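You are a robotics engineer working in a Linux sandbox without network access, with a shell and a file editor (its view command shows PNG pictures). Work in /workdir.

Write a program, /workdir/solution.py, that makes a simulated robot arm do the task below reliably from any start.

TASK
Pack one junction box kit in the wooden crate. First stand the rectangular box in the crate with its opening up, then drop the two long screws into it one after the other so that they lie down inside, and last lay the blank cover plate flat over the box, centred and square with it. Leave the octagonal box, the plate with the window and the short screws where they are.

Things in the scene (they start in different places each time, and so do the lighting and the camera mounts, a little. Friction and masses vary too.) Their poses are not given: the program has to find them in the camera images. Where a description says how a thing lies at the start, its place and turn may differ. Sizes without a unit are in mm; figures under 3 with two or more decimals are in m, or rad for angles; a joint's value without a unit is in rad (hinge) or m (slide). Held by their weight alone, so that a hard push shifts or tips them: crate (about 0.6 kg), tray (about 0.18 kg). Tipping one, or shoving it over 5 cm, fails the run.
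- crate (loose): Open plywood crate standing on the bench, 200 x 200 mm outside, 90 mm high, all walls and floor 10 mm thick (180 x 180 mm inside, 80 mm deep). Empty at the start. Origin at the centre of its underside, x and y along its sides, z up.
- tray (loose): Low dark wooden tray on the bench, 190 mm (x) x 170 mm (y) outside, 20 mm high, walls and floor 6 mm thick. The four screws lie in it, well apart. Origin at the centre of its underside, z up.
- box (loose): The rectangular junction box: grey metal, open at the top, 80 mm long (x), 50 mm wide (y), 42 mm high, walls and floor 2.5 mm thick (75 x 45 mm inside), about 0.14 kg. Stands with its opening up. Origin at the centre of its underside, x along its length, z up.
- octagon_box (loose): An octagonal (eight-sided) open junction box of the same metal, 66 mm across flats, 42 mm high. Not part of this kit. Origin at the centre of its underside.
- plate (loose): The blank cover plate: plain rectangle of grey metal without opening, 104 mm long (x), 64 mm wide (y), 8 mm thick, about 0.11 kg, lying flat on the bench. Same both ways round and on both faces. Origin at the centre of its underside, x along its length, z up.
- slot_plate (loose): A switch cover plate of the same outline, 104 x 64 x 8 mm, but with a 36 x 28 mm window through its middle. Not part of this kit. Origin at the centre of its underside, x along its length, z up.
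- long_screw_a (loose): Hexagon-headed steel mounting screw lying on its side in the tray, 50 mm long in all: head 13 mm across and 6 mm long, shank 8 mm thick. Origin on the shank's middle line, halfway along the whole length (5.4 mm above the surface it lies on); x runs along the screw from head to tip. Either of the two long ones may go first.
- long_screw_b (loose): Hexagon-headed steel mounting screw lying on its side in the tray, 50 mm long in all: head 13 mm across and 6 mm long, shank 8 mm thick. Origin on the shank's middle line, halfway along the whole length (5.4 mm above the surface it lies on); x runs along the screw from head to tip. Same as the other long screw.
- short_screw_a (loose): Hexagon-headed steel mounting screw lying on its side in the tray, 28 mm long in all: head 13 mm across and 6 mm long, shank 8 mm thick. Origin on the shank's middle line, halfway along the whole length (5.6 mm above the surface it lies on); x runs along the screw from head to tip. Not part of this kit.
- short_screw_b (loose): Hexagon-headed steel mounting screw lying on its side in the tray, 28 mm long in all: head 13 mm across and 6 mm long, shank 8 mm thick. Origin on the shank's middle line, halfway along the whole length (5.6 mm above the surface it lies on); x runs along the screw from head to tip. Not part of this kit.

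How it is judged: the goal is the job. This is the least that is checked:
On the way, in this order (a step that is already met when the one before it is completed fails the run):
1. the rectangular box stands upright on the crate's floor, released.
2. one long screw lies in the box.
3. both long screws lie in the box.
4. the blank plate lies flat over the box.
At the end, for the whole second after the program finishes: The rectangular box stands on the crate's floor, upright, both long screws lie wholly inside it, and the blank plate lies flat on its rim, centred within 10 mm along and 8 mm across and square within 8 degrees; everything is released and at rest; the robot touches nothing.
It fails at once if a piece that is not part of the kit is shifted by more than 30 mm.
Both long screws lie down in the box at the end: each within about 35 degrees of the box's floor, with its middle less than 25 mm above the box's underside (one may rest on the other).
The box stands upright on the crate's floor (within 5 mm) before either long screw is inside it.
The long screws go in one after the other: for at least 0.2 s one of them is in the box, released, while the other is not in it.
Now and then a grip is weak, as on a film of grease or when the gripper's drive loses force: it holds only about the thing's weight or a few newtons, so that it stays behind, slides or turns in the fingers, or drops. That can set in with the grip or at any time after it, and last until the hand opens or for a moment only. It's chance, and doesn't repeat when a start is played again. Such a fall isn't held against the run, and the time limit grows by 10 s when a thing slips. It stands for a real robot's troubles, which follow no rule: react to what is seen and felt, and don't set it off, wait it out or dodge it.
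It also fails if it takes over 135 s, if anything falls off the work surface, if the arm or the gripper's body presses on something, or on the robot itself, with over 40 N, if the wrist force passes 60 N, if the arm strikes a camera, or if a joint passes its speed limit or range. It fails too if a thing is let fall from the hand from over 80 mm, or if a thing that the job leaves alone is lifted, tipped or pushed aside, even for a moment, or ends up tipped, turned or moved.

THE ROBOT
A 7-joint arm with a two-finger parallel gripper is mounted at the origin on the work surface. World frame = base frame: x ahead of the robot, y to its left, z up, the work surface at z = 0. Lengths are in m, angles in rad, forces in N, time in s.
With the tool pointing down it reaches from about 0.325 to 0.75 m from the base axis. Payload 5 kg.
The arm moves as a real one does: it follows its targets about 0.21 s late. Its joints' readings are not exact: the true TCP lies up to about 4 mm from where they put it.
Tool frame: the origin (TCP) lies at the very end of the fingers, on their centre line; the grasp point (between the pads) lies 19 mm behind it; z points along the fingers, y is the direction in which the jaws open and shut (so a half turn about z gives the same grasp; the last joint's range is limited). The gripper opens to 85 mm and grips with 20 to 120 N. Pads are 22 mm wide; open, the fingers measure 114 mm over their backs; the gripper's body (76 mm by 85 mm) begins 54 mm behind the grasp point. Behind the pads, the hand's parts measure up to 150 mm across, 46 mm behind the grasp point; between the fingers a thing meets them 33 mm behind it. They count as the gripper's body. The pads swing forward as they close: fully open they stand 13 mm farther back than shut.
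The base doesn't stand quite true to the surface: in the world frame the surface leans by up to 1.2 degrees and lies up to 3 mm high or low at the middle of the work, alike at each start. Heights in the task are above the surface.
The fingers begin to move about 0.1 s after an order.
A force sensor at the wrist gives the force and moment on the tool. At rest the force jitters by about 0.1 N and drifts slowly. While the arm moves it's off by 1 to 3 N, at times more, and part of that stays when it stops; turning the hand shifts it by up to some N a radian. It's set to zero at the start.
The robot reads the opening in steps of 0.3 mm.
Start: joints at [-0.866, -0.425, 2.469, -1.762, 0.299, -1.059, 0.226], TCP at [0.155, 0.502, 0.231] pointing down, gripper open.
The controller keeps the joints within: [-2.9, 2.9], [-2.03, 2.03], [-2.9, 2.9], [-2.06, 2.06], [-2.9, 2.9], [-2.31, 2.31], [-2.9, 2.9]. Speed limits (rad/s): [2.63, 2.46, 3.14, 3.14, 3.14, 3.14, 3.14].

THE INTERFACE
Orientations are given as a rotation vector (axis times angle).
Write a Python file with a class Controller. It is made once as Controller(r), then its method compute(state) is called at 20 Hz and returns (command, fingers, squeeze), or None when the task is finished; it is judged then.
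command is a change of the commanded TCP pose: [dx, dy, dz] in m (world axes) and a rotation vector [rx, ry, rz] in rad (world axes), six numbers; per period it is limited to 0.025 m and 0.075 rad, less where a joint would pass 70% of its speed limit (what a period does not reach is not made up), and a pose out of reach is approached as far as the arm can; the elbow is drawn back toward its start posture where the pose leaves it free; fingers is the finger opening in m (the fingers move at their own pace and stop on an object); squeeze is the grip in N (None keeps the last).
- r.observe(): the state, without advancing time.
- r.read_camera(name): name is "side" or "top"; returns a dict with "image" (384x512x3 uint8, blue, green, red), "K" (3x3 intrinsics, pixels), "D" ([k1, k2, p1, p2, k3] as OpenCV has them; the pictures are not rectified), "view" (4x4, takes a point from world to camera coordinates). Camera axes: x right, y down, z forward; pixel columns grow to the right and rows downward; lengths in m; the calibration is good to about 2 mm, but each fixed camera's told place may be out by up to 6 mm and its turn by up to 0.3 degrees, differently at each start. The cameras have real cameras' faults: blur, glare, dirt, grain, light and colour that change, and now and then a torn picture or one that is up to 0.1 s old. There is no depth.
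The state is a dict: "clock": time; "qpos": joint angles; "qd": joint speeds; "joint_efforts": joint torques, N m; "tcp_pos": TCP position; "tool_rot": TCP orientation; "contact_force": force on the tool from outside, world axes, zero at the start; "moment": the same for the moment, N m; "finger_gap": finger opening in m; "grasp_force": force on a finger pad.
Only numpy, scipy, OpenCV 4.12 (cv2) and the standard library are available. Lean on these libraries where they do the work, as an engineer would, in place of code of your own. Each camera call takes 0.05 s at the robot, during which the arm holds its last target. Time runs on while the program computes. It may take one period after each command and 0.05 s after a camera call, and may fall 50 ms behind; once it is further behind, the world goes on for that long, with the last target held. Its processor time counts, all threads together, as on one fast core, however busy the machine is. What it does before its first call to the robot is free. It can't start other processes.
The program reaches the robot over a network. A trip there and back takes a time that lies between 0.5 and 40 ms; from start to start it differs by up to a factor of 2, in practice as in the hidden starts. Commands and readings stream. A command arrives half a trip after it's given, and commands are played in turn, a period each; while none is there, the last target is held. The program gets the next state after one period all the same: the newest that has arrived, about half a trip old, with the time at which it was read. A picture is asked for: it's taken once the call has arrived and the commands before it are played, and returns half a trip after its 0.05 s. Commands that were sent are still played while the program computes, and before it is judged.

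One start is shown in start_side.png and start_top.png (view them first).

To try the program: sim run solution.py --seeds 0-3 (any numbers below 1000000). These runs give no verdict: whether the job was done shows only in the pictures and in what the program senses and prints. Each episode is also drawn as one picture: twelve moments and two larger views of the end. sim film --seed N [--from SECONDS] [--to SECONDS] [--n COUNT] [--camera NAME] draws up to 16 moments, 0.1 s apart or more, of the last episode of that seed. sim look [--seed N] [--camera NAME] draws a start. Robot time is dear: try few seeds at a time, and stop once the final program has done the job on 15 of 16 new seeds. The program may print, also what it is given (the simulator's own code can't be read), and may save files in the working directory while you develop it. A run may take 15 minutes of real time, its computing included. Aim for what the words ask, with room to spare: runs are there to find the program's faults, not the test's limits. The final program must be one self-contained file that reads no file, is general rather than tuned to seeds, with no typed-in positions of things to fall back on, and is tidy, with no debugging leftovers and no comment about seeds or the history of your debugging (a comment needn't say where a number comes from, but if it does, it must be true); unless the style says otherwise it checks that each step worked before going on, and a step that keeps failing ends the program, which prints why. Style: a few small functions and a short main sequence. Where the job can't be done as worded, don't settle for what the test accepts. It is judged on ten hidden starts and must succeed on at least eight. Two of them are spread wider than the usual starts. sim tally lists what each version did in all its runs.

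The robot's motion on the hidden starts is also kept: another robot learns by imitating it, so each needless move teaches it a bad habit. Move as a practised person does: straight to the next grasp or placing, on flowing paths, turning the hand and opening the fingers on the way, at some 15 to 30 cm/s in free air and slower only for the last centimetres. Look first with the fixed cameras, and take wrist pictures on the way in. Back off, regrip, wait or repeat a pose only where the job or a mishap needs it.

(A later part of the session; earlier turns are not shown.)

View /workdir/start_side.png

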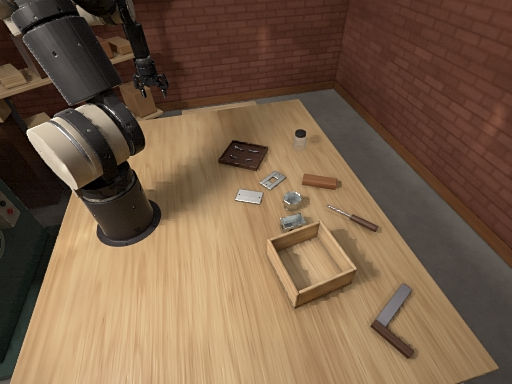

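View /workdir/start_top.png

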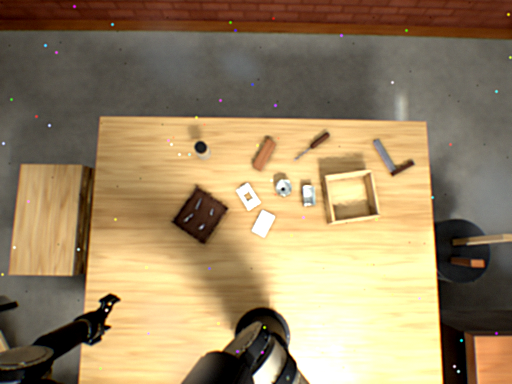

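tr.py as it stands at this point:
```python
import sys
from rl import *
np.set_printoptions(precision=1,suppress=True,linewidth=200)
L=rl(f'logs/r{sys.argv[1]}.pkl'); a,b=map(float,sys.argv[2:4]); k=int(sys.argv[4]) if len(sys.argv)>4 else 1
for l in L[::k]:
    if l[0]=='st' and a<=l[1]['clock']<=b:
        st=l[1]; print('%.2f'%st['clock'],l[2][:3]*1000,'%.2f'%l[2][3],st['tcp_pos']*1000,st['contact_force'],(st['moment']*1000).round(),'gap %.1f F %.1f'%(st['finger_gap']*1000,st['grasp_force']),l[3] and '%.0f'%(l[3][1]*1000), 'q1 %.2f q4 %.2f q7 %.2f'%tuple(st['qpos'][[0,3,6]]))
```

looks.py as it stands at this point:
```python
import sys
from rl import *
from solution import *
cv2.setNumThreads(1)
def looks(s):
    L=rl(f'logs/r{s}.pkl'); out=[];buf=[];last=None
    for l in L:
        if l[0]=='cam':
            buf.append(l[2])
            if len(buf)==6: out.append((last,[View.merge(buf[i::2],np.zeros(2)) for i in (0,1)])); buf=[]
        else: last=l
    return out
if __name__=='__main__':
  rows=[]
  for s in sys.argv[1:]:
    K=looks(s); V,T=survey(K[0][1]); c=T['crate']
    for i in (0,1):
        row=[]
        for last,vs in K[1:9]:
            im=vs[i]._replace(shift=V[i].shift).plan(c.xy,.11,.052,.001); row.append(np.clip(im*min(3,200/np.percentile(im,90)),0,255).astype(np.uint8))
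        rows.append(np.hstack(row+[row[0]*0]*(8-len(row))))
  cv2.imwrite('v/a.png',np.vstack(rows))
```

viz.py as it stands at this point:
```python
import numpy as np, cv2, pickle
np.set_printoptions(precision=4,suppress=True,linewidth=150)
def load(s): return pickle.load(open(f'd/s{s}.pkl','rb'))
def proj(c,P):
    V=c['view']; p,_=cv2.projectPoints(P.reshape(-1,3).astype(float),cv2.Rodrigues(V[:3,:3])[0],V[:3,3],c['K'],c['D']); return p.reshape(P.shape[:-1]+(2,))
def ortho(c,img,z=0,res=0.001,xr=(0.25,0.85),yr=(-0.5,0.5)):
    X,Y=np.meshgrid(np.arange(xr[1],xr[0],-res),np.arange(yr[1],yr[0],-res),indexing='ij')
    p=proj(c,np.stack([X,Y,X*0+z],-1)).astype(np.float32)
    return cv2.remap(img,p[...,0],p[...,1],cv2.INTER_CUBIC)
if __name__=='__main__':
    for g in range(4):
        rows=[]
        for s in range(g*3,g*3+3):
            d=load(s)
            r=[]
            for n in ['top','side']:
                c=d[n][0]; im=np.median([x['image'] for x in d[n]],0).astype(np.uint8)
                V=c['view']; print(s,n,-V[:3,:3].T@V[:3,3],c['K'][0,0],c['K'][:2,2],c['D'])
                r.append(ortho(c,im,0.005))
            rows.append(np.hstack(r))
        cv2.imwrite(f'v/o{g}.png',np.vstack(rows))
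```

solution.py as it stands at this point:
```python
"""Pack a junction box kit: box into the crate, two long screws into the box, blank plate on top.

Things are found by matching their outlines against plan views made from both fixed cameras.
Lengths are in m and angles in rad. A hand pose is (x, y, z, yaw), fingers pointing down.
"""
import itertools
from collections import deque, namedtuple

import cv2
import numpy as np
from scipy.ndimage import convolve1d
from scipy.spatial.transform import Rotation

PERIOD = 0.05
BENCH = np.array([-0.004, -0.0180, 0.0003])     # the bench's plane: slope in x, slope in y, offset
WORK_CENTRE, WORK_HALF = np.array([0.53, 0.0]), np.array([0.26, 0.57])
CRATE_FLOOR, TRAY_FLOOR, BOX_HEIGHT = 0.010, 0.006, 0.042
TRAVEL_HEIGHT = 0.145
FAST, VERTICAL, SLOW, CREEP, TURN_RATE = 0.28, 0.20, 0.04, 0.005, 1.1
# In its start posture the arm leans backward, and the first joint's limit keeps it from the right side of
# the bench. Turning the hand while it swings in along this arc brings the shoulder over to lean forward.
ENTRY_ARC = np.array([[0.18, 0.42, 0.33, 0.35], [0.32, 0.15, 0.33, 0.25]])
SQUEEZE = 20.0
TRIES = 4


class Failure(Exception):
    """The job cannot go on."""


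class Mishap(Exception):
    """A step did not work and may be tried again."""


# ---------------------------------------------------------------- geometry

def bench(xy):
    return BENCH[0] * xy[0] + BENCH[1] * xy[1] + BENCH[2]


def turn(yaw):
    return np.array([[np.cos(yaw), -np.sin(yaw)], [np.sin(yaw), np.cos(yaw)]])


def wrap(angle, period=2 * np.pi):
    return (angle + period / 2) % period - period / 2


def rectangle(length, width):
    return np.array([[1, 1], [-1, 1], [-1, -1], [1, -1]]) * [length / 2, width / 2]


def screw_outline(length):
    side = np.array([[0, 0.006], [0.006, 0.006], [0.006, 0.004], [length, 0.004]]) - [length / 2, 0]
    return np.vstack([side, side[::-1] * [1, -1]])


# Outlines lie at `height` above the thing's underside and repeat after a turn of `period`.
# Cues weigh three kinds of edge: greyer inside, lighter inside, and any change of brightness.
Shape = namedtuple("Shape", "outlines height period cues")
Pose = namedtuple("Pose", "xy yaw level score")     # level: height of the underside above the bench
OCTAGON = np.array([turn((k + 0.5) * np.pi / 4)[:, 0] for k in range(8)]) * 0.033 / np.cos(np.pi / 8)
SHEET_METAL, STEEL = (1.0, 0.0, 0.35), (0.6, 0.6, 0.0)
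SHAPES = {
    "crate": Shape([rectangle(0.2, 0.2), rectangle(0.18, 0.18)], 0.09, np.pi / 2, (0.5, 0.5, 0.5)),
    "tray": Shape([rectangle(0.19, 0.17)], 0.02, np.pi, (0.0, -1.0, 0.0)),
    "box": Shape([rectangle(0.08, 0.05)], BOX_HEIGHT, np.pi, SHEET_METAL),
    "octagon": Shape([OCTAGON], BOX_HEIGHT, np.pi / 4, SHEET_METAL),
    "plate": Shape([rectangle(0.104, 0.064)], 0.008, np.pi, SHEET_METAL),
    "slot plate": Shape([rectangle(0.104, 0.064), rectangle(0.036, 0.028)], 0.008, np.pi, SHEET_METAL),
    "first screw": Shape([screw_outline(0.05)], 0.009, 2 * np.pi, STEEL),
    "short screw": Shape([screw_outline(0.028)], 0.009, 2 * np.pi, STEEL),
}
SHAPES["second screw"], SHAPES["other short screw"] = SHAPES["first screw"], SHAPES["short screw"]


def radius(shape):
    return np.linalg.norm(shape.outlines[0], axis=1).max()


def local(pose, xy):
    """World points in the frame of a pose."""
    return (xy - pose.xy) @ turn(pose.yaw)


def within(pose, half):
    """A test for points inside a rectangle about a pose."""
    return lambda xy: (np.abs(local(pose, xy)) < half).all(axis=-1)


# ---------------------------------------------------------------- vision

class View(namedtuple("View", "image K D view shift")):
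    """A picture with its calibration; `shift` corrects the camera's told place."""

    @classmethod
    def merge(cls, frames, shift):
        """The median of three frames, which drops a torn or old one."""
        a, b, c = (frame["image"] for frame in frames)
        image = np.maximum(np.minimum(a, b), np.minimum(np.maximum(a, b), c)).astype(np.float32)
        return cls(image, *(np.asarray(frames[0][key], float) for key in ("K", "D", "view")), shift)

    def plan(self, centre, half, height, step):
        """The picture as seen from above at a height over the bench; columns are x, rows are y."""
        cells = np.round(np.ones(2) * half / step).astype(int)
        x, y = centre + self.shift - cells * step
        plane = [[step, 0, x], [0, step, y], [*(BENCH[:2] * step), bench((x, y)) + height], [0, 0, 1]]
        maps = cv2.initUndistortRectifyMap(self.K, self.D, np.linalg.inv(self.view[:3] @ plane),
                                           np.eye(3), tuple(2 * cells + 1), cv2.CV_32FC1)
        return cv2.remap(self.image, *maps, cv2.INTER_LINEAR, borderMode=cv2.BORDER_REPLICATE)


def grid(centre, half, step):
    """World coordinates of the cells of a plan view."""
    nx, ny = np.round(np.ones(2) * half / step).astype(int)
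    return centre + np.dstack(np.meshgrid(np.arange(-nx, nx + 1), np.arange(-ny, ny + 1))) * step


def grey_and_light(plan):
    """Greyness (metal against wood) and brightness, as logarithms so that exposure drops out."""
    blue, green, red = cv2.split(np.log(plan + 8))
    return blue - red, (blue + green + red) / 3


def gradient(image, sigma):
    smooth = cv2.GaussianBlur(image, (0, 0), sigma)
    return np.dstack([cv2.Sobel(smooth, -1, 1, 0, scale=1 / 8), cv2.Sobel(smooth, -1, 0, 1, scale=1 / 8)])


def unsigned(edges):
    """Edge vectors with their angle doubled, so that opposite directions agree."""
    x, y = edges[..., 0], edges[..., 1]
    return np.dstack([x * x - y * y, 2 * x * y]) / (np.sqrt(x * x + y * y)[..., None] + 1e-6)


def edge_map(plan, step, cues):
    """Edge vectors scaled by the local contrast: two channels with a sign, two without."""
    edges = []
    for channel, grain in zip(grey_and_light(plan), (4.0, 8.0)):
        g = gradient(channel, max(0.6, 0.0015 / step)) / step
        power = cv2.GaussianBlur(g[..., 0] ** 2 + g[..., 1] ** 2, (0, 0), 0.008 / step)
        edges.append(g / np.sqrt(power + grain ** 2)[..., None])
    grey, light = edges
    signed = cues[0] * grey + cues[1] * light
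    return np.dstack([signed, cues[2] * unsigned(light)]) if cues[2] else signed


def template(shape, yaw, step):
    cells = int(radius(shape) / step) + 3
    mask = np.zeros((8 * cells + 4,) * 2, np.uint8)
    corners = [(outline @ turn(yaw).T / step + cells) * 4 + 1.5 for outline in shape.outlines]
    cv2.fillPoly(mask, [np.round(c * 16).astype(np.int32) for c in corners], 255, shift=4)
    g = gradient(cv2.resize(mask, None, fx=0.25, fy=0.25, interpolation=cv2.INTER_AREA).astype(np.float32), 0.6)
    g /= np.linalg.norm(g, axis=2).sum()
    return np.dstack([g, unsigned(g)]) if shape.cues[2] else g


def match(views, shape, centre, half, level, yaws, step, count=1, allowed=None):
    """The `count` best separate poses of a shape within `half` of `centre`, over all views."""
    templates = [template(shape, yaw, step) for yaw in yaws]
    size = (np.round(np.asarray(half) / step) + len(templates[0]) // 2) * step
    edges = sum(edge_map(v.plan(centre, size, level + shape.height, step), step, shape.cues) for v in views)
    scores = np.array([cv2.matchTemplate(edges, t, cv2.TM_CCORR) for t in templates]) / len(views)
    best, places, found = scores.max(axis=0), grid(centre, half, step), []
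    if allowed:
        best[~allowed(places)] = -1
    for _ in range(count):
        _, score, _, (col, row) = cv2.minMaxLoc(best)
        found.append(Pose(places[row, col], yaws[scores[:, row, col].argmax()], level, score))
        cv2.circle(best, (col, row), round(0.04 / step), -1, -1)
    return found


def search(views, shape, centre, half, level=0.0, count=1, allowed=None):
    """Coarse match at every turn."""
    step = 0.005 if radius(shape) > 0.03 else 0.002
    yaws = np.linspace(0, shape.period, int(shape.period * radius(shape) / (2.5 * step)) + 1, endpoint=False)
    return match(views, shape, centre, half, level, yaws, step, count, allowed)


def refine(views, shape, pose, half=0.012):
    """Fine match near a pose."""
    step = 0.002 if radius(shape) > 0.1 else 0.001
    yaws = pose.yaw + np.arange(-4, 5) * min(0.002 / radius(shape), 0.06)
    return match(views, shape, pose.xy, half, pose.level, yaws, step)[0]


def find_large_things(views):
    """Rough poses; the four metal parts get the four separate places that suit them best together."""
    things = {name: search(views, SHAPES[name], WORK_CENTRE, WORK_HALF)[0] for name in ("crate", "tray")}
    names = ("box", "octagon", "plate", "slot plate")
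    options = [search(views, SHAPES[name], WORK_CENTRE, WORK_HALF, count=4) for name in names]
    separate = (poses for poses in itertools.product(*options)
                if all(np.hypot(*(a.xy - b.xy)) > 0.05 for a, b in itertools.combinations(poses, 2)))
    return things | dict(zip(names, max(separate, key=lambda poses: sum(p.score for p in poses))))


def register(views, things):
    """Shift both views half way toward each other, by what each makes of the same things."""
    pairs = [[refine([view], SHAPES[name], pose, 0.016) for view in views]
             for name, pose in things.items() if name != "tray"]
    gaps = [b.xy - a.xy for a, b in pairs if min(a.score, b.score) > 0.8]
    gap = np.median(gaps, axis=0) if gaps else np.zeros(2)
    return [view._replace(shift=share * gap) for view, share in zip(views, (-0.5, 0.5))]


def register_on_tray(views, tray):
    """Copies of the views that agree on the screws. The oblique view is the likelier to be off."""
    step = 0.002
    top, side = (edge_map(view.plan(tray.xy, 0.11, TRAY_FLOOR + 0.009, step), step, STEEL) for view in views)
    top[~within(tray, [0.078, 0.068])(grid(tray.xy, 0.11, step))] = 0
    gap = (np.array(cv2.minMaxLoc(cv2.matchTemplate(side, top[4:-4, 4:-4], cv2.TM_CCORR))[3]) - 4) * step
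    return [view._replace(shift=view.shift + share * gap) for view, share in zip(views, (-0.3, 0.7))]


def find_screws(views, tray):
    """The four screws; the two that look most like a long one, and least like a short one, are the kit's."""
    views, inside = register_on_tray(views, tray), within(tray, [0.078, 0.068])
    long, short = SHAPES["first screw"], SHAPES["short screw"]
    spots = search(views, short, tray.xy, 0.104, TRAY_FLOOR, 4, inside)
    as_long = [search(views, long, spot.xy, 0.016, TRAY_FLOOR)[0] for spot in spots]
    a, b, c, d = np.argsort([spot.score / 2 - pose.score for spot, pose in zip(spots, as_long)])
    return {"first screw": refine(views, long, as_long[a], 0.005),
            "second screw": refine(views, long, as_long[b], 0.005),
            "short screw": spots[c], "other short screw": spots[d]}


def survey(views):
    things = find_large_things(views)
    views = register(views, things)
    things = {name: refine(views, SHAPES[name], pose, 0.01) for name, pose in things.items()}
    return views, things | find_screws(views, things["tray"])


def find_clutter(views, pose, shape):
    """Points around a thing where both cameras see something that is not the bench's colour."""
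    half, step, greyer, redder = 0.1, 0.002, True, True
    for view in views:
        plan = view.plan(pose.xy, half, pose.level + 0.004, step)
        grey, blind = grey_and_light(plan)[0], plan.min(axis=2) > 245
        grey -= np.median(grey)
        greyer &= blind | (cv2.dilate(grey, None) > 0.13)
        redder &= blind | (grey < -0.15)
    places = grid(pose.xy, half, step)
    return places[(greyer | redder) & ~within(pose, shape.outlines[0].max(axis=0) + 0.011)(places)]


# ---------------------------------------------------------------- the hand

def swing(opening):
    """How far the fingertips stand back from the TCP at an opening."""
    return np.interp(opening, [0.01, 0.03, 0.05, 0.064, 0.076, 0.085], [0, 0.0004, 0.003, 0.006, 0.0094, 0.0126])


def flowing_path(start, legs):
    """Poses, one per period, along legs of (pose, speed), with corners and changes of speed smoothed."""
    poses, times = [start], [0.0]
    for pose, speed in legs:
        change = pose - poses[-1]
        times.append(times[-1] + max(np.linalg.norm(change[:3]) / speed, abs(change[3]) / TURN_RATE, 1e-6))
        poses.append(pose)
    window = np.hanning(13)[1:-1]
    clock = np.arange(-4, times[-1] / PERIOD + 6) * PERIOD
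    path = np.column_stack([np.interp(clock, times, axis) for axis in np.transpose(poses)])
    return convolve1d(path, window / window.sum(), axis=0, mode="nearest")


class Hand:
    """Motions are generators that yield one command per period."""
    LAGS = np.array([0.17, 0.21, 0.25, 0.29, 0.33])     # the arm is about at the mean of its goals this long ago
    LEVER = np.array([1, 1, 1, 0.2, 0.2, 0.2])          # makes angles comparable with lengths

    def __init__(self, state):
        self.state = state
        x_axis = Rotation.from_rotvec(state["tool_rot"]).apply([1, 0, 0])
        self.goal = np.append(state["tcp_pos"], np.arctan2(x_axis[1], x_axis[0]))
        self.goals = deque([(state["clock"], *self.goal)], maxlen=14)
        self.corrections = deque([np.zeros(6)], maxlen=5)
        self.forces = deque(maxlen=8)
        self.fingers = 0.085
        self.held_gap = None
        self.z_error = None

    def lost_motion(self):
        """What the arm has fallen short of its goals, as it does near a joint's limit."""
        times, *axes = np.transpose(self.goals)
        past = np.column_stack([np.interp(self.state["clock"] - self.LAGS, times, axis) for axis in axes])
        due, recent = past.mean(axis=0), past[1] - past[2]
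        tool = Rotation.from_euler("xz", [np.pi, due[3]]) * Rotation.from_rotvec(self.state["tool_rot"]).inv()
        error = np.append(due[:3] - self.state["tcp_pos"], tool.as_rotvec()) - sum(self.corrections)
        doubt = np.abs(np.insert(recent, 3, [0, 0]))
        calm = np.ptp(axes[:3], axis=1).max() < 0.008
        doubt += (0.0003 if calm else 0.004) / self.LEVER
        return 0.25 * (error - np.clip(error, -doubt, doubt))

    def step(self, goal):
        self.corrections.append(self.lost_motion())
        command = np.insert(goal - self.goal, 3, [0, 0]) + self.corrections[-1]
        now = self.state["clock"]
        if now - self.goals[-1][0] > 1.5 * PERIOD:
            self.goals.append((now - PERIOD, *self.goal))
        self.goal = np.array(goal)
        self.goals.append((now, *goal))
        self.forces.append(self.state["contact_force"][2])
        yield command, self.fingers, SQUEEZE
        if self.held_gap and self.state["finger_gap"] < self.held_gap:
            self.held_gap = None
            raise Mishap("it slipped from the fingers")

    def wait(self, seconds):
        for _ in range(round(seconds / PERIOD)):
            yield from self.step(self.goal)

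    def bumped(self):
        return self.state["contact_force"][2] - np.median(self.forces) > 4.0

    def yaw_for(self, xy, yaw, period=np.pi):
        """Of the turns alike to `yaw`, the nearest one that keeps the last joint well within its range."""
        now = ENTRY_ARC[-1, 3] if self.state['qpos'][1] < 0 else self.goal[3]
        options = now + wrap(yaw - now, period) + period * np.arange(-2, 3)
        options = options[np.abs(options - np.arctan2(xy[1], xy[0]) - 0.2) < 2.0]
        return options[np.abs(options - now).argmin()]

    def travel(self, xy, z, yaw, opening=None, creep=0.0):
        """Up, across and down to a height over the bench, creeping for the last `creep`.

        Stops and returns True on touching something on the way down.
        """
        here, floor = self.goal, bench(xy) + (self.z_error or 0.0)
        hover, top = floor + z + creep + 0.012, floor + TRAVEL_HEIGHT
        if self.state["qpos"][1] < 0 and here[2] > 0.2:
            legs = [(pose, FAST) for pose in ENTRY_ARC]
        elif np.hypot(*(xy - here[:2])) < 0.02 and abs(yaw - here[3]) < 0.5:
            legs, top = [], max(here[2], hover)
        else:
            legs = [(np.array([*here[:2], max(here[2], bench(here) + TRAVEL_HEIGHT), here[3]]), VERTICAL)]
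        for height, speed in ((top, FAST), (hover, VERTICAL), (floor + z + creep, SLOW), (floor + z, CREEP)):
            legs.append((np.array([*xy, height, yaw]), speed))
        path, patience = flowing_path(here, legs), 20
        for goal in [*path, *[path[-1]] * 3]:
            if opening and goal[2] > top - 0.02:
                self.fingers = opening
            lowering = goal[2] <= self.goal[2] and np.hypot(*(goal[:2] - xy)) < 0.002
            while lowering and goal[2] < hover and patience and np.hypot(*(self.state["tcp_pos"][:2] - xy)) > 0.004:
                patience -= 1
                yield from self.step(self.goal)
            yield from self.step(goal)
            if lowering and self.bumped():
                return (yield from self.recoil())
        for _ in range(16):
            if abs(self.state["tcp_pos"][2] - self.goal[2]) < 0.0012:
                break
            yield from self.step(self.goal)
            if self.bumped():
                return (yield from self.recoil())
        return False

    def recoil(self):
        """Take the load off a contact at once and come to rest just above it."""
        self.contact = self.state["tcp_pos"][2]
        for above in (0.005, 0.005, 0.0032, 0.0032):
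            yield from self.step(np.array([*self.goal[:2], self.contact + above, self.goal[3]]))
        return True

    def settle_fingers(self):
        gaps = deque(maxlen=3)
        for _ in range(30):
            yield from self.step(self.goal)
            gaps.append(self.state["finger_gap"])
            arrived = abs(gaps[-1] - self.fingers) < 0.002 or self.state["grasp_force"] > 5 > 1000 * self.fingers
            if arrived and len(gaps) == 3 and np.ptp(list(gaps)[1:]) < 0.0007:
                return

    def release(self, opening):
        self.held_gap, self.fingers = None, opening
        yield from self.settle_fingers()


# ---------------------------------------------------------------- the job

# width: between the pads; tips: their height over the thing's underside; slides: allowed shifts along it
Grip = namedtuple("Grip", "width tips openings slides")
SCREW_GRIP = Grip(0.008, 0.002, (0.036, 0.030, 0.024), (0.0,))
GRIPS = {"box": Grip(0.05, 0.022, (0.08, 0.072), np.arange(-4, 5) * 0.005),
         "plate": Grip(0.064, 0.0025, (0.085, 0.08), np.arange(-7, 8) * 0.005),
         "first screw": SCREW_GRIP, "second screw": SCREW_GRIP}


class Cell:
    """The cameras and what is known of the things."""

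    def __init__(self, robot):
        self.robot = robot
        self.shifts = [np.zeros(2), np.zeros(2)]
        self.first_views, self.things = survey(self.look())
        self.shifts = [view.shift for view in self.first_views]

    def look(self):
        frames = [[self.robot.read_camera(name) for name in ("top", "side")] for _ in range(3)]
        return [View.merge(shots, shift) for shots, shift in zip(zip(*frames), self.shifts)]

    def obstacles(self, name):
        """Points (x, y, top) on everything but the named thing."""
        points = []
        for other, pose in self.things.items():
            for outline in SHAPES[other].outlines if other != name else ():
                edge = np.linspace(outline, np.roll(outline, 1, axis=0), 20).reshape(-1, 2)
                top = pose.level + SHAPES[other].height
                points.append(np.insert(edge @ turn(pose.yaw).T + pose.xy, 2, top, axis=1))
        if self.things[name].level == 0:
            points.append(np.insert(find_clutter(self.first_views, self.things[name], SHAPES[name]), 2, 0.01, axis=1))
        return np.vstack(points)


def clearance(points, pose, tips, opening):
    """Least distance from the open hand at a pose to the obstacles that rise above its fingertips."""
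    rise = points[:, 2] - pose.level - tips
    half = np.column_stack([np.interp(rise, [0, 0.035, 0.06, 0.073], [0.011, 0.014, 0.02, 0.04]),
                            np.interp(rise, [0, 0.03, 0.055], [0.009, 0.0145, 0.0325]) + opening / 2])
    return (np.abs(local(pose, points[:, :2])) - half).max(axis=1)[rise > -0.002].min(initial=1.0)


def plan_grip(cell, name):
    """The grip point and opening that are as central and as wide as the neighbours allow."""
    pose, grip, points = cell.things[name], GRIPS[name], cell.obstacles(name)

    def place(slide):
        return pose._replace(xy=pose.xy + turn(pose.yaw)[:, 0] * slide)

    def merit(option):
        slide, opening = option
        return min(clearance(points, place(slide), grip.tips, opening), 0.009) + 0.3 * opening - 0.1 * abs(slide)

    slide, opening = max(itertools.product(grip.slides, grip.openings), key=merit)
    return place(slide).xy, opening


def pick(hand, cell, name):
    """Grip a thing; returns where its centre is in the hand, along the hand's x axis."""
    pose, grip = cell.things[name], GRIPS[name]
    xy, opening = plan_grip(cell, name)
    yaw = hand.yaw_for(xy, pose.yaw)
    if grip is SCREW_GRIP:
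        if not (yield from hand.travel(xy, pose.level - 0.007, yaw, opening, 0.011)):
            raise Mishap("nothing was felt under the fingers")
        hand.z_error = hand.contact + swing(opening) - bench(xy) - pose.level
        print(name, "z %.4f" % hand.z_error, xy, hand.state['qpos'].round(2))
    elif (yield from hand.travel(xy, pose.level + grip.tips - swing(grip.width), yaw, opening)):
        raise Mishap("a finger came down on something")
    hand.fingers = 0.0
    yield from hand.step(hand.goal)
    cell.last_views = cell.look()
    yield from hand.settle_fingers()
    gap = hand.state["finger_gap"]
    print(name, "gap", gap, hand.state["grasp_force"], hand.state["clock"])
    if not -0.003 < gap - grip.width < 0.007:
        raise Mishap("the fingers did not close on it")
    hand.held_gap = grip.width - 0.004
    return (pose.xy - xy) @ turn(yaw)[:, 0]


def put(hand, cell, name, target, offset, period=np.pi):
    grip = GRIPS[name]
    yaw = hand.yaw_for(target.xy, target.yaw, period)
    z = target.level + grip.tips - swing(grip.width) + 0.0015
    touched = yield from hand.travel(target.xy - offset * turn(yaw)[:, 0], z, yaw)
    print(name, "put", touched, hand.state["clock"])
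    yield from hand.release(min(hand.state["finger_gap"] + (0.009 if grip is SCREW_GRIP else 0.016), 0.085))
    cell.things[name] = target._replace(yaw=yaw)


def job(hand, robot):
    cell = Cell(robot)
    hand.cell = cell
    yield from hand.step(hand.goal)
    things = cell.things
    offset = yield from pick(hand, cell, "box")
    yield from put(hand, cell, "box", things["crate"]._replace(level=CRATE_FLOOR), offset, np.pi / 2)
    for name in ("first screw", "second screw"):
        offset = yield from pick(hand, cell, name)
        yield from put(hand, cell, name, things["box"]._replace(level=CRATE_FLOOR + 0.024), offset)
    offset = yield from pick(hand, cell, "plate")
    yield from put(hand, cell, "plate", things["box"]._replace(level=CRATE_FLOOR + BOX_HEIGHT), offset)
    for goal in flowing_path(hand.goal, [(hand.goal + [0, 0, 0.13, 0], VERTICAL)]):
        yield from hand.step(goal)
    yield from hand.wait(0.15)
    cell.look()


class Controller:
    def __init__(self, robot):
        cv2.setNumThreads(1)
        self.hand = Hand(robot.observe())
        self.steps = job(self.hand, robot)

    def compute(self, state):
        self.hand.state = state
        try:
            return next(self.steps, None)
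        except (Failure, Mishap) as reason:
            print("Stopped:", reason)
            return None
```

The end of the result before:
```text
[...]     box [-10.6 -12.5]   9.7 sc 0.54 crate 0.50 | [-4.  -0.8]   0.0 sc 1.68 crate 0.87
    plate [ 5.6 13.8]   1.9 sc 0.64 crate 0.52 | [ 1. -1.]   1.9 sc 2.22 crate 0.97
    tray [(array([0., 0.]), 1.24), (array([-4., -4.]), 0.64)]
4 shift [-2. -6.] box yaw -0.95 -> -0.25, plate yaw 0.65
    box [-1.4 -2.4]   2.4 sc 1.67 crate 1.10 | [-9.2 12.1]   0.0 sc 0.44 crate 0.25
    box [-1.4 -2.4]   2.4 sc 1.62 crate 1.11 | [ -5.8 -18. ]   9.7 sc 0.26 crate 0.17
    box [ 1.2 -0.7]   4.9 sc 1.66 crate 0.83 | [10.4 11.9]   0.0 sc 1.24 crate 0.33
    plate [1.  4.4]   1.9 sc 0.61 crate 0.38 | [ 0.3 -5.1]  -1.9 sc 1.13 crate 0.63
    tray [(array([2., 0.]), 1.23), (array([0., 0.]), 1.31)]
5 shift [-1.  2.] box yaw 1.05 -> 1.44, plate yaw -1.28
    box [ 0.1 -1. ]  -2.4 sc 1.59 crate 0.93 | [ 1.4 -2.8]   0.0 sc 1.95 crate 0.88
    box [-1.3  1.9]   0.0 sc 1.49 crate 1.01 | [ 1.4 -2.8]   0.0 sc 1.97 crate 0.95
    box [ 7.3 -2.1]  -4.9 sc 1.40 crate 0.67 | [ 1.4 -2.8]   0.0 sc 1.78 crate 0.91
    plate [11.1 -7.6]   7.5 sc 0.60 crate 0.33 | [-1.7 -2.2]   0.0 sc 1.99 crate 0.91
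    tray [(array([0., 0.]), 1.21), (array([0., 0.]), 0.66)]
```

```bash
cd /workdir; python3 tr.py 2 16 18 1 | cut -c1-140; python3 tr.py 2 25.7 27 1| cut -c1-140; cat > d2.py <<'E'
from looks import *
rows=[]
for s in sys.argv[1:]:
    K=looks(s); V,T=survey(K[0][1]); row=[]
    for k in K:
      for i in (0,1):
        im=k[1][i]._replace(shift=V[i].shift).plan(T['tray'].xy,.13,.012,.001); im=np.clip(im/np.percentile(im[80:180,80:180],99)*255,0,255).astype(np.uint8)
        for n in T:
          if 'screw' in n or n=='tray': cv2.polylines(im,[np.round((SHAPES[n].outlines[0]@turn(T[n].yaw).T+T[n].xy-T['tray'].xy)*1000+130).astype(np.int32)],True,(0,255,0))
        row.append(im)
    rows.append(np.hstack(row[:6]))
cv2.imwrite('v/a.png',np.vstack(rows))
E
python3 d2.py 2; sim film --seed 2 --from 16 --to 26.4 --n 8
```

View /workdir/pics/film_41_2.png

View /workdir/v/a.png

```text
16.02 [ 494. -257.   10.] 0.67 [ 494.3 -257.6   11.6] [-0.2 -0.4  0.5] [-1. -2. -6.] gap 23.9 F 0.0 24 q1 -1.00 q4 -1.91 q7 -0.36
16.07 [ 494.  -257.     9.7] 0.67 [ 494.2 -257.5   11.1] [-0.3 -0.1  0.3] [ 3. -4. -9.] gap 23.9 F 0.0 24 q1 -1.00 q4 -1.91 q7 -0.36
16.12 [ 494.  -257.     9.5] 0.67 [ 494.1 -257.4   10.7] [-0.3 -0.2  0.1] [ 2.  6. -8.] gap 23.9 F 0.0 24 q1 -1.00 q4 -1.91 q7 -0.36
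16.18 [ 494.  -257.     9.2] 0.67 [ 494.1 -257.3   10.3] [-0.4 -0.3  0.1] [ 7. -5. -4.] gap 23.9 F 0.0 24 q1 -1.00 q4 -1.91 q7 -0.36
16.23 [ 494. -257.    9.] 0.67 [ 494.1 -257.2   10. ] [-0.2 -0.4  0.4] [10. -4. -7.] gap 23.9 F 0.0 24 q1 -1.00 q4 -1.91 q7 -0.36
16.27 [ 494.  -257.     8.7] 0.67 [ 494.2 -257.2    9.8] [-0.2 -0.6  0.2] [ 5.  3. -4.] gap 23.9 F 0.0 24 q1 -1.00 q4 -1.91 q7 -0.36
16.32 [ 494.  -257.     8.5] 0.67 [ 494.2 -257.2    9.5] [ 0.1 -0.3  0.3] [  3.   4. -10.] gap 23.9 F 0.0 24 q1 -1.00 q4 -1.91 q7 -0.36
16.38 [ 494.  -257.     8.2] 0.67 [ 494.2 -257.2    9.3] [ 0.  -0.5 -0.1] [ 3.  2. -8.] gap 23.9 F 0.0 24 q1 -1.00 q4 -1.91 q7 -0.36
16.43 [ 494. -257.    8.] 0.67 [ 494.2 -257.2    9.1] [ 0.1 -0.3  0.1] [-1. -2. -1.] gap 23.9 F 0.0 24 q1 -1.00 q4 -1.91 q7 -0.36
16.48 [ 494.  -257.    13.8] 0.67 [ 494.2 -257.2    8.8] [-1.   0.   9.3] [-44. 152. -13.] gap 23.9 F 4.7 24 q1 -1.00 q4 -1.91 q7 -0.36
16.52 [ 494.  -257.    13.8] 0.67 [ 494.2 -257.3    8.7] [-4.6  3.9 28.2] [598. 778. -22.] gap 23.9 F 14.1 24 q1 -1.00 q4 -1.91 q7 -0.36
16.57 [ 494. -257.   12.] 0.67 [ 494.3 -257.3    8.6] [-5.9  4.9 32.6] [ 788. 1040.  -24.] gap 23.9 F 16.3 24 q1 -1.00 q4 -1.91 q7 -0.36
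16.62 [ 494. -257.   12.] 0.67 [ 494.3 -257.1    8.9] [-1.7 -1.3  3.5] [-263.  258.  -37.] gap 23.9 F 1.8 24 q1 -1.00 q4 -1.91 q7 -0.36
16.68 [ 494. -257.   12.] 0.67 [ 494.3 -256.7    9.5] [-0.5 -0.4 -0.1] [16. 19. -1.] gap 23.9 F 0.0 0 q1 -1.00 q4 -1.91 q7 -0.36
16.73 [ 494. -257.   12.] 0.67 [ 494.5 -256.5   10.3] [-0.5 -0.6 -0.2] [ 15.  -3. -11.] gap 23.9 F 0.0 0 q1 -1.00 q4 -1.91 q7 -0.36
17.14 [ 494. -257.   12.] 0.67 [ 494.2 -257.1   11.6] [ 0.  -0.4  0.2] [  2. -29.  -5.] gap 9.1 F 19.3 0 q1 -1.00 q4 -1.91 q7 -0.36
17.19 [ 494. -257.   12.] 0.67 [ 494.1 -257.1   11.7] [-0.2 -0.6  0.2] [ -3. -22. -11.] gap 9.1 F 19.3 0 q1 -1.00 q4 -1.91 q7 -0.36
17.24 [ 494.  -257.    12.1] 0.67 [ 494.1 -257.1   11.7] [-0.2 -0.5  0.1] [-9. -9. -5.] gap 9.1 F 19.3 0 q1 -1.00 q4 -1.91 q7 -0.36
17.29 [ 494.  -257.    12.7] 0.67 [ 494.1 -257.1   11.7] [-0.2 -0.4 -0.1] [-5. -9. -3.] gap 9.1 F 19.3 0 q1 -1.00 q4 -1.91 q7 -0.36
17.34 [ 494. -257.   14.] 0.67 [ 494.  -257.    11.7] [-0.2 -0.3 -0. ] [ 0. -6. -4.] gap 9.1 F 19.3 0 q1 -1.00 q4 -1.91 q7 -0.36
17.39 [ 494.  -257.    16.6] 0.67 [ 494.  -257.    11.7] [-0.2 -0.4 -0.3] [ 2.  0. -7.] gap 9.1 F 19.3 0 q1 -1.00 q4 -1.91 q7 -0.36
17.44 [ 494.  -257.    20.8] 0.67 [ 493.9 -257.    11.8] [-0.3 -0.5 -0.8] [ 7.  1. -6.] gap 9.1 F 19.3 0 q1 -1.01 q4 -1.91 q7 -0.36
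17.49 [ 494.  -257.    26.6] 0.67 [ 493.7 -256.8   12. ] [-0.1 -0.6 -0.7] [ 17.   3. -10.] gap 9.1 F 19.3 0 q1 -1.01 q4 -1.91 q7 -0.36
17.54 [ 494. -257.   34.] 0.67 [ 493.4 -256.4   12.6] [ 0.  -0.2 -0.6] [ 4.  2. -5.] gap 9.1 F 19.3 0 q1 -1.01 q4 -1.91 q7 -0.36
17.59 [ 494.  -257.    42.7] 0.67 [ 493.1 -256.    14.1] [ 0.6 -0.4 -0.7] [  4.   0. -14.] gap 9.1 F 19.3 0 q1 -1.01 q4 -1.91 q7 -0.36
17.64 [ 494.  -257.    52.1] 0.67 [ 492.7 -255.5   16.7] [-0.6 -0.6 -0.6] [ 5. -2. -4.] gap 9.1 F 19.3 0 q1 -1.01 q4 -1.91 q7 -0.37
17.69 [ 494. -257.   62.] 0.67 [ 492.4 -255.1   20.7] [-0.4 -0.4 -1. ] [15.  8. -0.] gap 9.1 F 19.3 0 q1 -1.01 q4 -1.91 q7 -0.37
17.74 [ 494. -257.   72.] 0.67 [ 492.3 -255.    26.4] [-0.5 -1.2 -1.8] [16.  9. -1.] gap 9.1 F 19.3 0 q1 -1.02 q4 -1.91 q7 -0.38
17.79 [ 494. -257.   82.] 0.67 [ 492.8 -255.4   33.9] [-0.5 -0.7 -1.3] [22.  0. -2.] gap 9.1 F 19.3 0 q1 -1.02 q4 -1.91 q7 -0.39
17.84 [ 494. -257.   92.] 0.67 [ 493.4 -256.1   42.7] [ 0.1  0.2 -0. ] [  5.  -7. -10.] gap 9.1 F 19.3 0 q1 -1.03 q4 -1.90 q7 -0.40
17.89 [ 494.  -256.9  102. ] 0.67 [ 493.9 -256.9   52.3] [-0.4 -0.9 -0.7] [ 2. -7. -9.] gap 9.1 F 19.3 0 q1 -1.04 q4 -1.90 q7 -0.41
17.94 [ 494.  -256.5  111.7] 0.67 [ 494.2 -257.6   62.3] [-0.2 -1.  -0.5] [11.  1. -0.] gap 9.1 F 19.3 0 q1 -1.05 q4 -1.90 q7 -0.42
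17.99 [ 494.  -255.3  120.8] 0.67 [ 494.5 -258.1   72.5] [-0.7 -0.9  0. ] [7. 3. 1.] gap 9.1 F 19.3 0 q1 -1.05 q4 -1.89 q7 -0.43
25.74 [ 511.  -313.8  110. ] 1.62 [ 510.4 -288.6  143.7] [ 0.4 -0.8  0. ] [-67.  -1.   7.] gap 18.9 F 20.1 30 q1 -1.22 q4 -1.77 q7 -1.41
25.79 [ 511.  -314.   100.1] 1.62 [ 510.2 -297.   139.4] [-0.6 -1.2 -1.3] [-96.  32.  -4.] gap 18.9 F 20.1 30 q1 -1.22 q4 -1.76 q7 -1.42
25.84 [ 511.  -314.    90.1] 1.62 [ 510.2 -303.2  133.9] [ 0.  -0.7 -1.3] [-63. -50.   3.] gap 18.9 F 20.1 30 q1 -1.23 q4 -1.76 q7 -1.42
25.89 [ 511.  -314.    80.1] 1.62 [ 509.7 -307.7  127.2] [-0.1 -0.7 -2.1] [-42.  58.   0.] gap 18.9 F 20.1 30 q1 -1.23 q4 -1.76 q7 -1.43
25.94 [ 511.  -314.    70.2] 1.62 [ 510.1 -311.   119.6] [-0.4 -0.8 -1.6] [-31. -10.  -9.] gap 18.9 F 20.1 30 q1 -1.23 q4 -1.76 q7 -1.42
25.99 [ 511.  -314.    60.5] 1.62 [ 510.3 -313.4  111.3] [ 0.5 -0.8 -2.2] [-23. -17.   2.] gap 18.9 F 20.1 30 q1 -1.23 q4 -1.76 q7 -1.42
26.04 [ 511.  -314.    51.3] 1.62 [ 510.1 -315.   102.2] [-0.9  0.2 -1.4] [-20.   1.   0.] gap 18.9 F 20.1 30 q1 -1.23 q4 -1.77 q7 -1.41
26.09 [ 511. -314.   43.] 1.62 [ 509.9 -316.    92.9] [-0.3 -0.8 -0.8] [-7. 15. -5.] gap 18.9 F 20.1 30 q1 -1.23 q4 -1.77 q7 -1.40
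26.14 [ 511.  -314.    35.8] 1.62 [ 509.9 -316.6   83.4] [-0.7  0.3 -2.2] [-6.  6. -0.] gap 18.9 F 20.1 30 q1 -1.22 q4 -1.78 q7 -1.40
26.19 [ 511.  -314.    29.9] 1.62 [ 510.  -316.7   73.9] [-0.3 -0.1 -2.4] [ 5.  4. -2.] gap 18.9 F 20.1 30 q1 -1.22 q4 -1.78 q7 -1.39
26.24 [ 511.  -314.    25.3] 1.62 [ 510.  -316.7   64.5] [-0.7 -0.1 -2.1] [3. 2. 2.] gap 18.9 F 20.1 30 q1 -1.22 q4 -1.79 q7 -1.38
26.29 [ 511.  -314.    21.9] 1.62 [ 509.9 -316.4   55.5] [-0.4 -0.1 -2.9] [ 3. -2. -1.] gap 18.9 F 20.1 30 q1 -1.21 q4 -1.79 q7 -1.37
26.34 [ 511.  -314.    52.3] 1.62 [ 509.9 -316.3   47.3] [ 0.3 -1.9 17.8] [-63. -21.   8.] gap 18.9 F 20.8 30 q1 -1.21 q4 -1.80 q7 -1.36
26.39 [ 511.  -314.    52.3] 1.62 [ 511.5 -316.5   40.9] [ 4.7  3.1 80.4] [ 542. -763.  -25.] gap 18.9 F 38.8 30 q1 -1.20 q4 -1.80 q7 -1.36
picture: /workdir/pics/part_0_2.png
```

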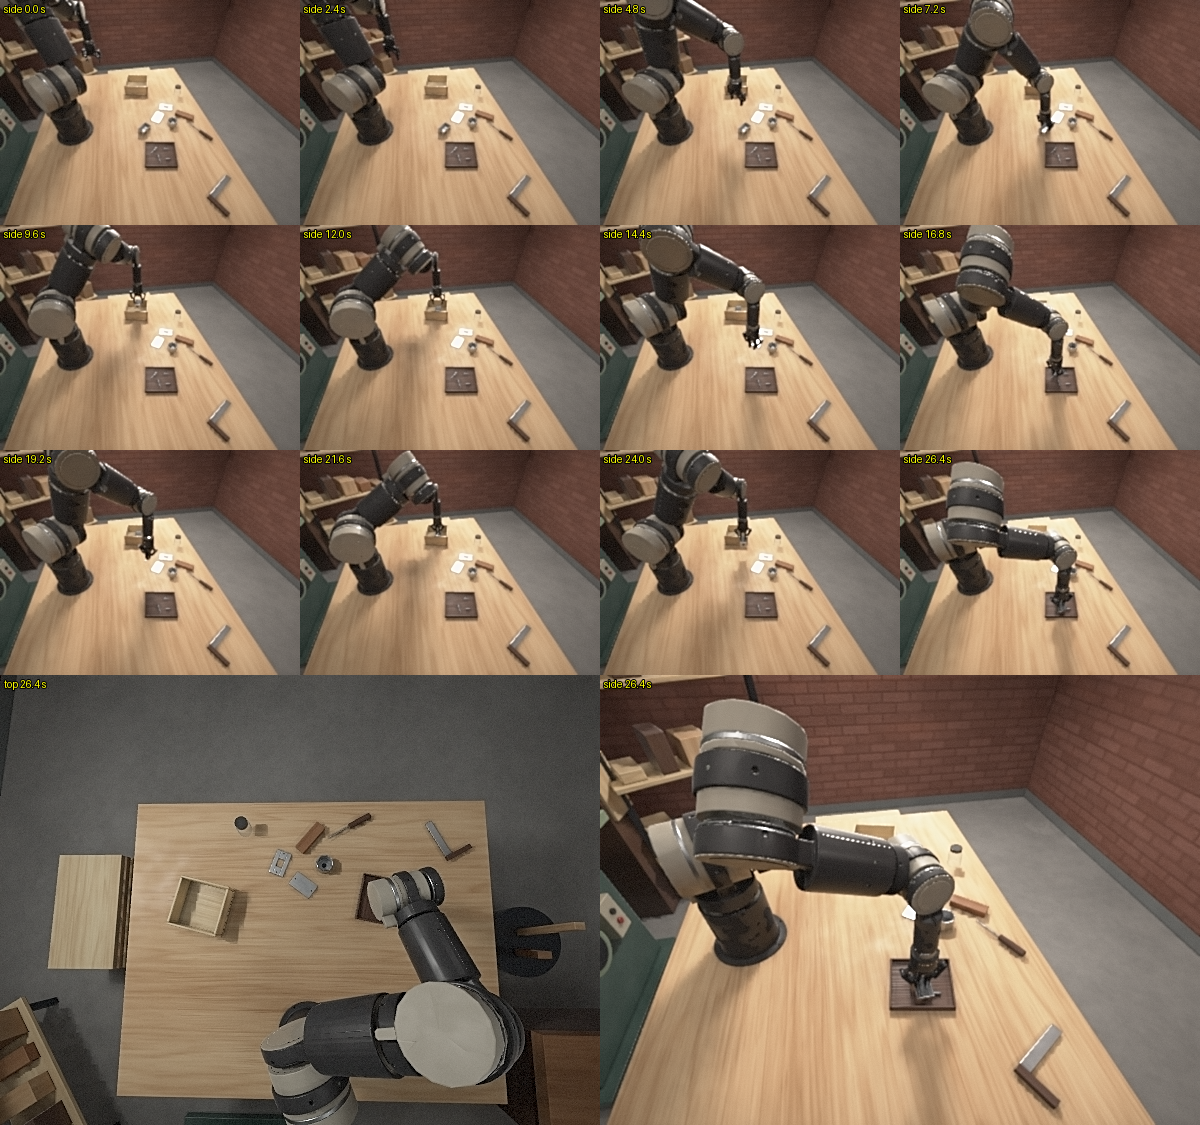

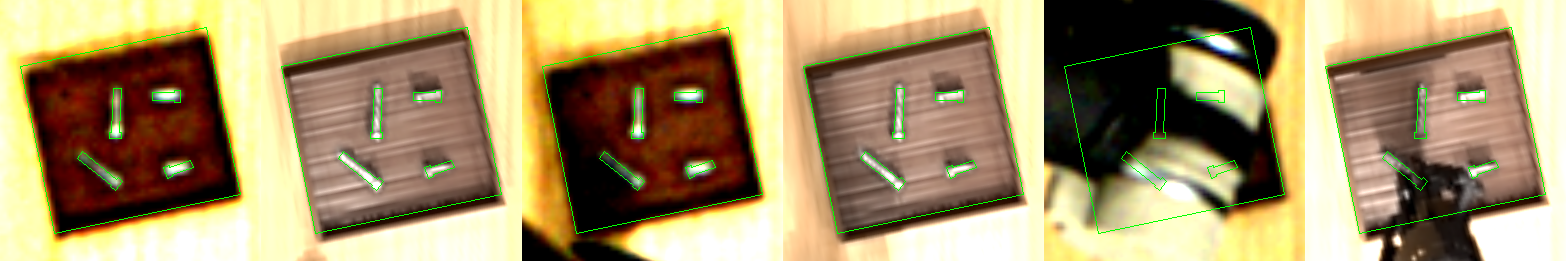

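```bash
cd /workdir; cat > drift.py <<'E'
from looks import *
np.set_printoptions(precision=2,suppress=True,linewidth=200)
for s in sys.argv[1:]:
    K=looks(s)
    for i in (0,1):
        roi=(slice(20,200),slice(90,440)) if i==0 else (slice(60,380),slice(300,512))
        f=lambda v:cv2.Laplacian(cv2.GaussianBlur(np.log(v.image.mean(2)+8),(0,0),1),-1)[roi]
        print(s,i,[np.round(cv2.phaseCorrelate(f(K[0][1][i]),f(k[1][i]))[0],2).tolist() for k in K[1:]],max(np.abs(k[1][i].view-K[0][1][i].view).max() for k in K))
E
python3 drift.py 0 1 2 3 4 5
```

```text
0 0 [[-0.04, 0.08], [0.15, -0.08], [-0.14, 0.02], [-0.35, 0.43], [-0.33, 0.42]] 0.0
0 1 [[0.03, 0.02], [-0.11, -0.17], [-0.12, -0.04], [-0.2, -0.24], [-0.16, -0.26]] 0.0
1 0 [[0.03, 0.01], [-0.04, 0.01], [-0.01, -0.01], [-0.15, 0.04], [-0.02, 0.05]] 0.0
1 1 [[-0.01, -0.03], [0.02, -0.0], [0.03, -0.03], [0.01, 0.07], [-0.1, 0.05]] 0.0
2 0 [[0.03, 0.01], [0.02, -0.12]] 0.0
2 1 [[0.0, -0.0], [-0.03, 0.03]] 0.0
3 0 [[0.02, 0.03], [0.02, -0.0], [0.05, 0.03], [0.07, 0.05], [0.05, -0.0]] 0.0
3 1 [[0.0, -0.02], [-0.0, 0.01], [0.03, -0.01], [0.08, 0.09], [0.0, 0.03]] 0.0
4 0 [[-0.04, 0.03], [-0.02, 0.04], [0.02, 0.05], [-0.05, 0.01], [-0.05, -0.05]] 0.0
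4 1 [[-0.0, 0.01], [0.06, -0.02], [0.02, -0.04], [0.01, 0.04], [0.01, 0.02]] 0.0
5 0 [[0.04, 0.07], [-0.0, -0.02], [0.01, 0.0], [-0.01, 0.02], [0.01, -0.01]] 0.0
5 1 [[-0.13, -0.02], [-0.01, 0.02], [-0.0, -0.02], [0.01, 0.0], [0.0, -0.0]] 0.0
```

```bash
cd /workdir; python3 - <<'E'
s=open('solution.py').read()
a=s.index("def template("); b=s.index("def find_large_things")
s=s[:a]+'''def template(shape, yaw, step, foot=np.zeros(2)):
    """Edge vectors of a shape. Its side walls, seen out to the offset `foot`, count as half inside."""
    cells = int((radius(shape) + np.abs(foot).max()) / step) + 3
    top = [(outline @ turn(yaw).T / step + cells) * 4 + 1.5 for outline in shape.outlines]
    mask = np.zeros((8 * cells + 4,) * 2, np.uint8)
    if foot.any():
        hull = cv2.convexHull(np.round(np.vstack([top[0], top[0] + 4 * foot / step]) * 16).astype(np.int32))
        cv2.fillPoly(mask, [hull] + [np.round(hole * 16).astype(np.int32) for hole in top[1:]], WALL, shift=4)
    cv2.fillPoly(mask, [np.round(corners * 16).astype(np.int32) for corners in top], 255, shift=4)
    g = gradient(cv2.resize(mask, None, fx=0.25, fy=0.25, interpolation=cv2.INTER_AREA).astype(np.float32), 0.6)
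    g /= np.linalg.norm(g, axis=2).sum()
    return np.dstack([g, unsigned(g)]) if shape.cues[2] else g


def match(views, shape, centre, half, level, yaws, step, foot=np.zeros(2)):
    """Scores (yaw, row, column) of a shape within `half` of `centre`, as a mean over the views."""
    templates = [template(shape, yaw, step, foot) for yaw in yaws]
    size = (np.round(np.asarray(half) / step) + len(templates[0]) // 2) * step
    edges = sum(edge_map(v.plan(centre, size, level + shape.height, step), step, shape.cues) for v in views)
    return np.array([cv2.matchTemplate(edges, t, cv2.TM_CCORR) for t in templates]) / len(views)


def search(views, shape, centre, half, level=0.0, count=1, allowed=None):
    """Coarse match at every turn; returns the `count` best separate poses."""
    step = 0.005 if radius(shape) > 0.03 else 0.002
    yaws = np.linspace(0, shape.period, int(shape.period * radius(shape) / (2.5 * step)) + 1, endpoint=False)
    scores, places, found = match(views, shape, centre, half, level, yaws, step), grid(centre, half, step), []
    best = np.where(allowed(places), scores.max(axis=0), -1) if allowed else scores.max(axis=0)
    for _ in range(count):
        _, score, _, (col, row) = cv2.minMaxLoc(best)
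        found.append(Pose(places[row, col], yaws[scores[:, row, col].argmax()], level, score))
        cv2.circle(best, (col, row), round(0.04 / step), -1, -1)
    return found


def refine(views, shape, pose, half=0.012):
    """Fine match near a pose."""
    step = 0.002 if radius(shape) > 0.1 else 0.001
    yaws = pose.yaw + np.arange(-4, 5) * min(0.002 / radius(shape), 0.06)
    scores = np.mean([match([view], shape, pose.xy, half, pose.level, yaws, step, shape.walls * view.slant(pose))
                      for view in views], axis=0)
    best = np.unravel_index(scores.argmax(), scores.shape)
    return Pose(grid(pose.xy, half, step)[best[1:]], yaws[best[0]], pose.level, scores[best])


'''+s[b:]
s=s.replace('''    def plan(self''','''    def slant(self, pose):
        """How far, in plan, the line of sight to a pose runs toward the camera per metre of height."""
        eye = -self.view[:3, :3].T @ self.view[:3, 3]
        return (eye[:2] - pose.xy) / (eye[2] - pose.level)

    def plan(self''')
s=s.replace('"outlines height period cues")','"outlines height period cues walls", defaults=[0.0])\nWALL=128')
s=s.replace("(0.0, -1.0, 0.0))","(0.0, -1.0, 0.0), 0.02)").replace("BOX_HEIGHT, np.pi, SHEET_METAL)","BOX_HEIGHT, np.pi, SHEET_METAL, BOX_HEIGHT)").replace("np.pi / 4, SHEET_METAL)","np.pi / 4, SHEET_METAL, BOX_HEIGHT)").replace("0.008, np.pi, SHEET_METAL)","0.008, np.pi, SHEET_METAL, 0.008)")
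open('solution.py','w').write(s)
E
cat > t4.py <<'E'
import solution,pickle,sys,multiprocessing as mp
from solution import *
from viz import load
cv2.setNumThreads(1)
np.set_printoptions(precision=1,suppress=True,linewidth=200)
res=pickle.load(open('res.pkl','rb'))
names=['box','octagon','plate','slot plate','crate','tray']
def ev(a):
    solution.WALL,cues=a
    for n in names[:4]: SHAPES[n]=SHAPES[n]._replace(cues=cues)
    DD=[];YY=[]
    for s in range(32):
        d=load(s); V=[View.merge(d[n][:3],np.zeros(2)) for n in ('top','side')]
        R=[[refine([v],SHAPES[n],Pose(p.xy,p.yaw,0,0)) for v,p in zip(V,res[s][n.replace(' ','_')])] for n in names]
        D=np.array([b.xy-a.xy for a,b in R]); ok=np.array([min(a.score,b.score) for a,b in R])>.7
        D[~ok]=np.nan; dl=np.nanmean(D[2:5],0); DD.append(np.r_[dl,(D-dl).ravel()]); YY.append([np.degrees(b.yaw-a.yaw) for a,b in R])
    DD=np.array(DD)*1000; return a,np.nanmean(DD,0),np.nanstd(DD,0),np.std(YY,0)
if __name__=='__main__':
  for r in mp.Pool(4).map(ev,[(w,c) for w in (0,80,128,180) for c in ((1,0,.35),(1,0,.8))]): print(*r,sep='\n')
E
python3 t4.py
```

```text
(0, (1, 0, 0.35))
[-0.6 -1.2  1.1  1.2  0.7 -0.5  0.3 -0.2 -0.2  0.2 -0.1 -0.  -0.7 -8. ]
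[5.3 5.7 3.3 3.3 2.7 4.1 1.2 1.2 1.4 1.7 1.7 1.9 3.5 6.6]
[2.7 6.7 2.4 1.1 0.5 0.8]
(0, (1, 0, 0.8))
[-0.6 -1.   0.6  1.3  0.2 -0.6  0.1  0.   0.   0.3 -0.1 -0.3 -0.7 -8.3]
[5.2 5.7 3.3 3.6 2.7 4.8 1.3 1.2 1.2 1.7 1.7 2.  3.5 6.5]
[3.4 7.9 2.4 1.2 0.5 0.8]
(80, (1, 0, 0.35))
[-0.7 -1.   0.4  1.7  0.2 -0.1  0.5  0.  -0.3  0.3 -0.1 -0.3 -0.6 -6.9]
[5.4 5.7 3.2 3.5 3.  4.4 1.1 1.1 1.3 1.7 1.7 1.9 3.4 6. ]
[3.9 7.2 2.5 1.7 0.5 0.9]
(80, (1, 0, 0.8))
[-0.6 -0.8  0.   1.4 -0.2 -0.2  0.2  0.3 -0.1  0.2 -0.1 -0.5 -0.6 -7. ]
[5.3 5.7 3.  3.6 2.9 4.8 1.2 1.2 1.2 1.7 1.7 2.  3.4 5.9]
[3.2 8.6 2.4 1.  0.5 0.9]
(128, (1, 0, 0.35))
[-0.7 -0.8 -0.1  2.3  0.   1.7  0.5  0.2 -0.4  0.3 -0.  -0.5 -0.5 -6.6]
[5.4 5.6 3.1 3.3 3.5 5.1 1.2 1.2 1.4 1.7 1.6 2.  3.1 4.2]
[4.2 7.6 2.5 1.8 0.5 0.9]
(128, (1, 0, 0.8))
[-0.7 -0.6 -0.5  1.9 -0.4  0.6  0.2  0.4 -0.1  0.3 -0.1 -0.7 -0.5 -6.7]
[5.3 5.6 2.8 3.5 3.  5.4 1.1 1.2 1.2 1.6 1.7 2.1 3.2 4.4]
[3.6 7.  2.5 1.3 0.5 0.9]
(180, (1, 0, 0.35))
[-0.6  0.7 -1.5  1.6  0.5  1.5  1.   2.7 -0.8 -0.8 -0.2 -2.  -0.9 -6.4]
[5.3 5.8 3.3 3.8 4.1 5.7 1.5 2.  1.4 1.8 1.8 2.1 2.7 4.4]
[4.1 9.8 2.4 2.6 0.5 0.9]
(180, (1, 0, 0.8))
[-0.7  0.  -1.1  1.6 -0.2  1.3  0.3  1.4 -0.2 -0.2 -0.1 -1.3 -0.7 -5.6]
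[5.4 5.7 2.3 4.1 3.8 6.  1.3 1.7 1.1 1.6 1.8 2.2 2.9 4.4]
[3.8 8.4 2.4 1.5 0.5 0.9]
```

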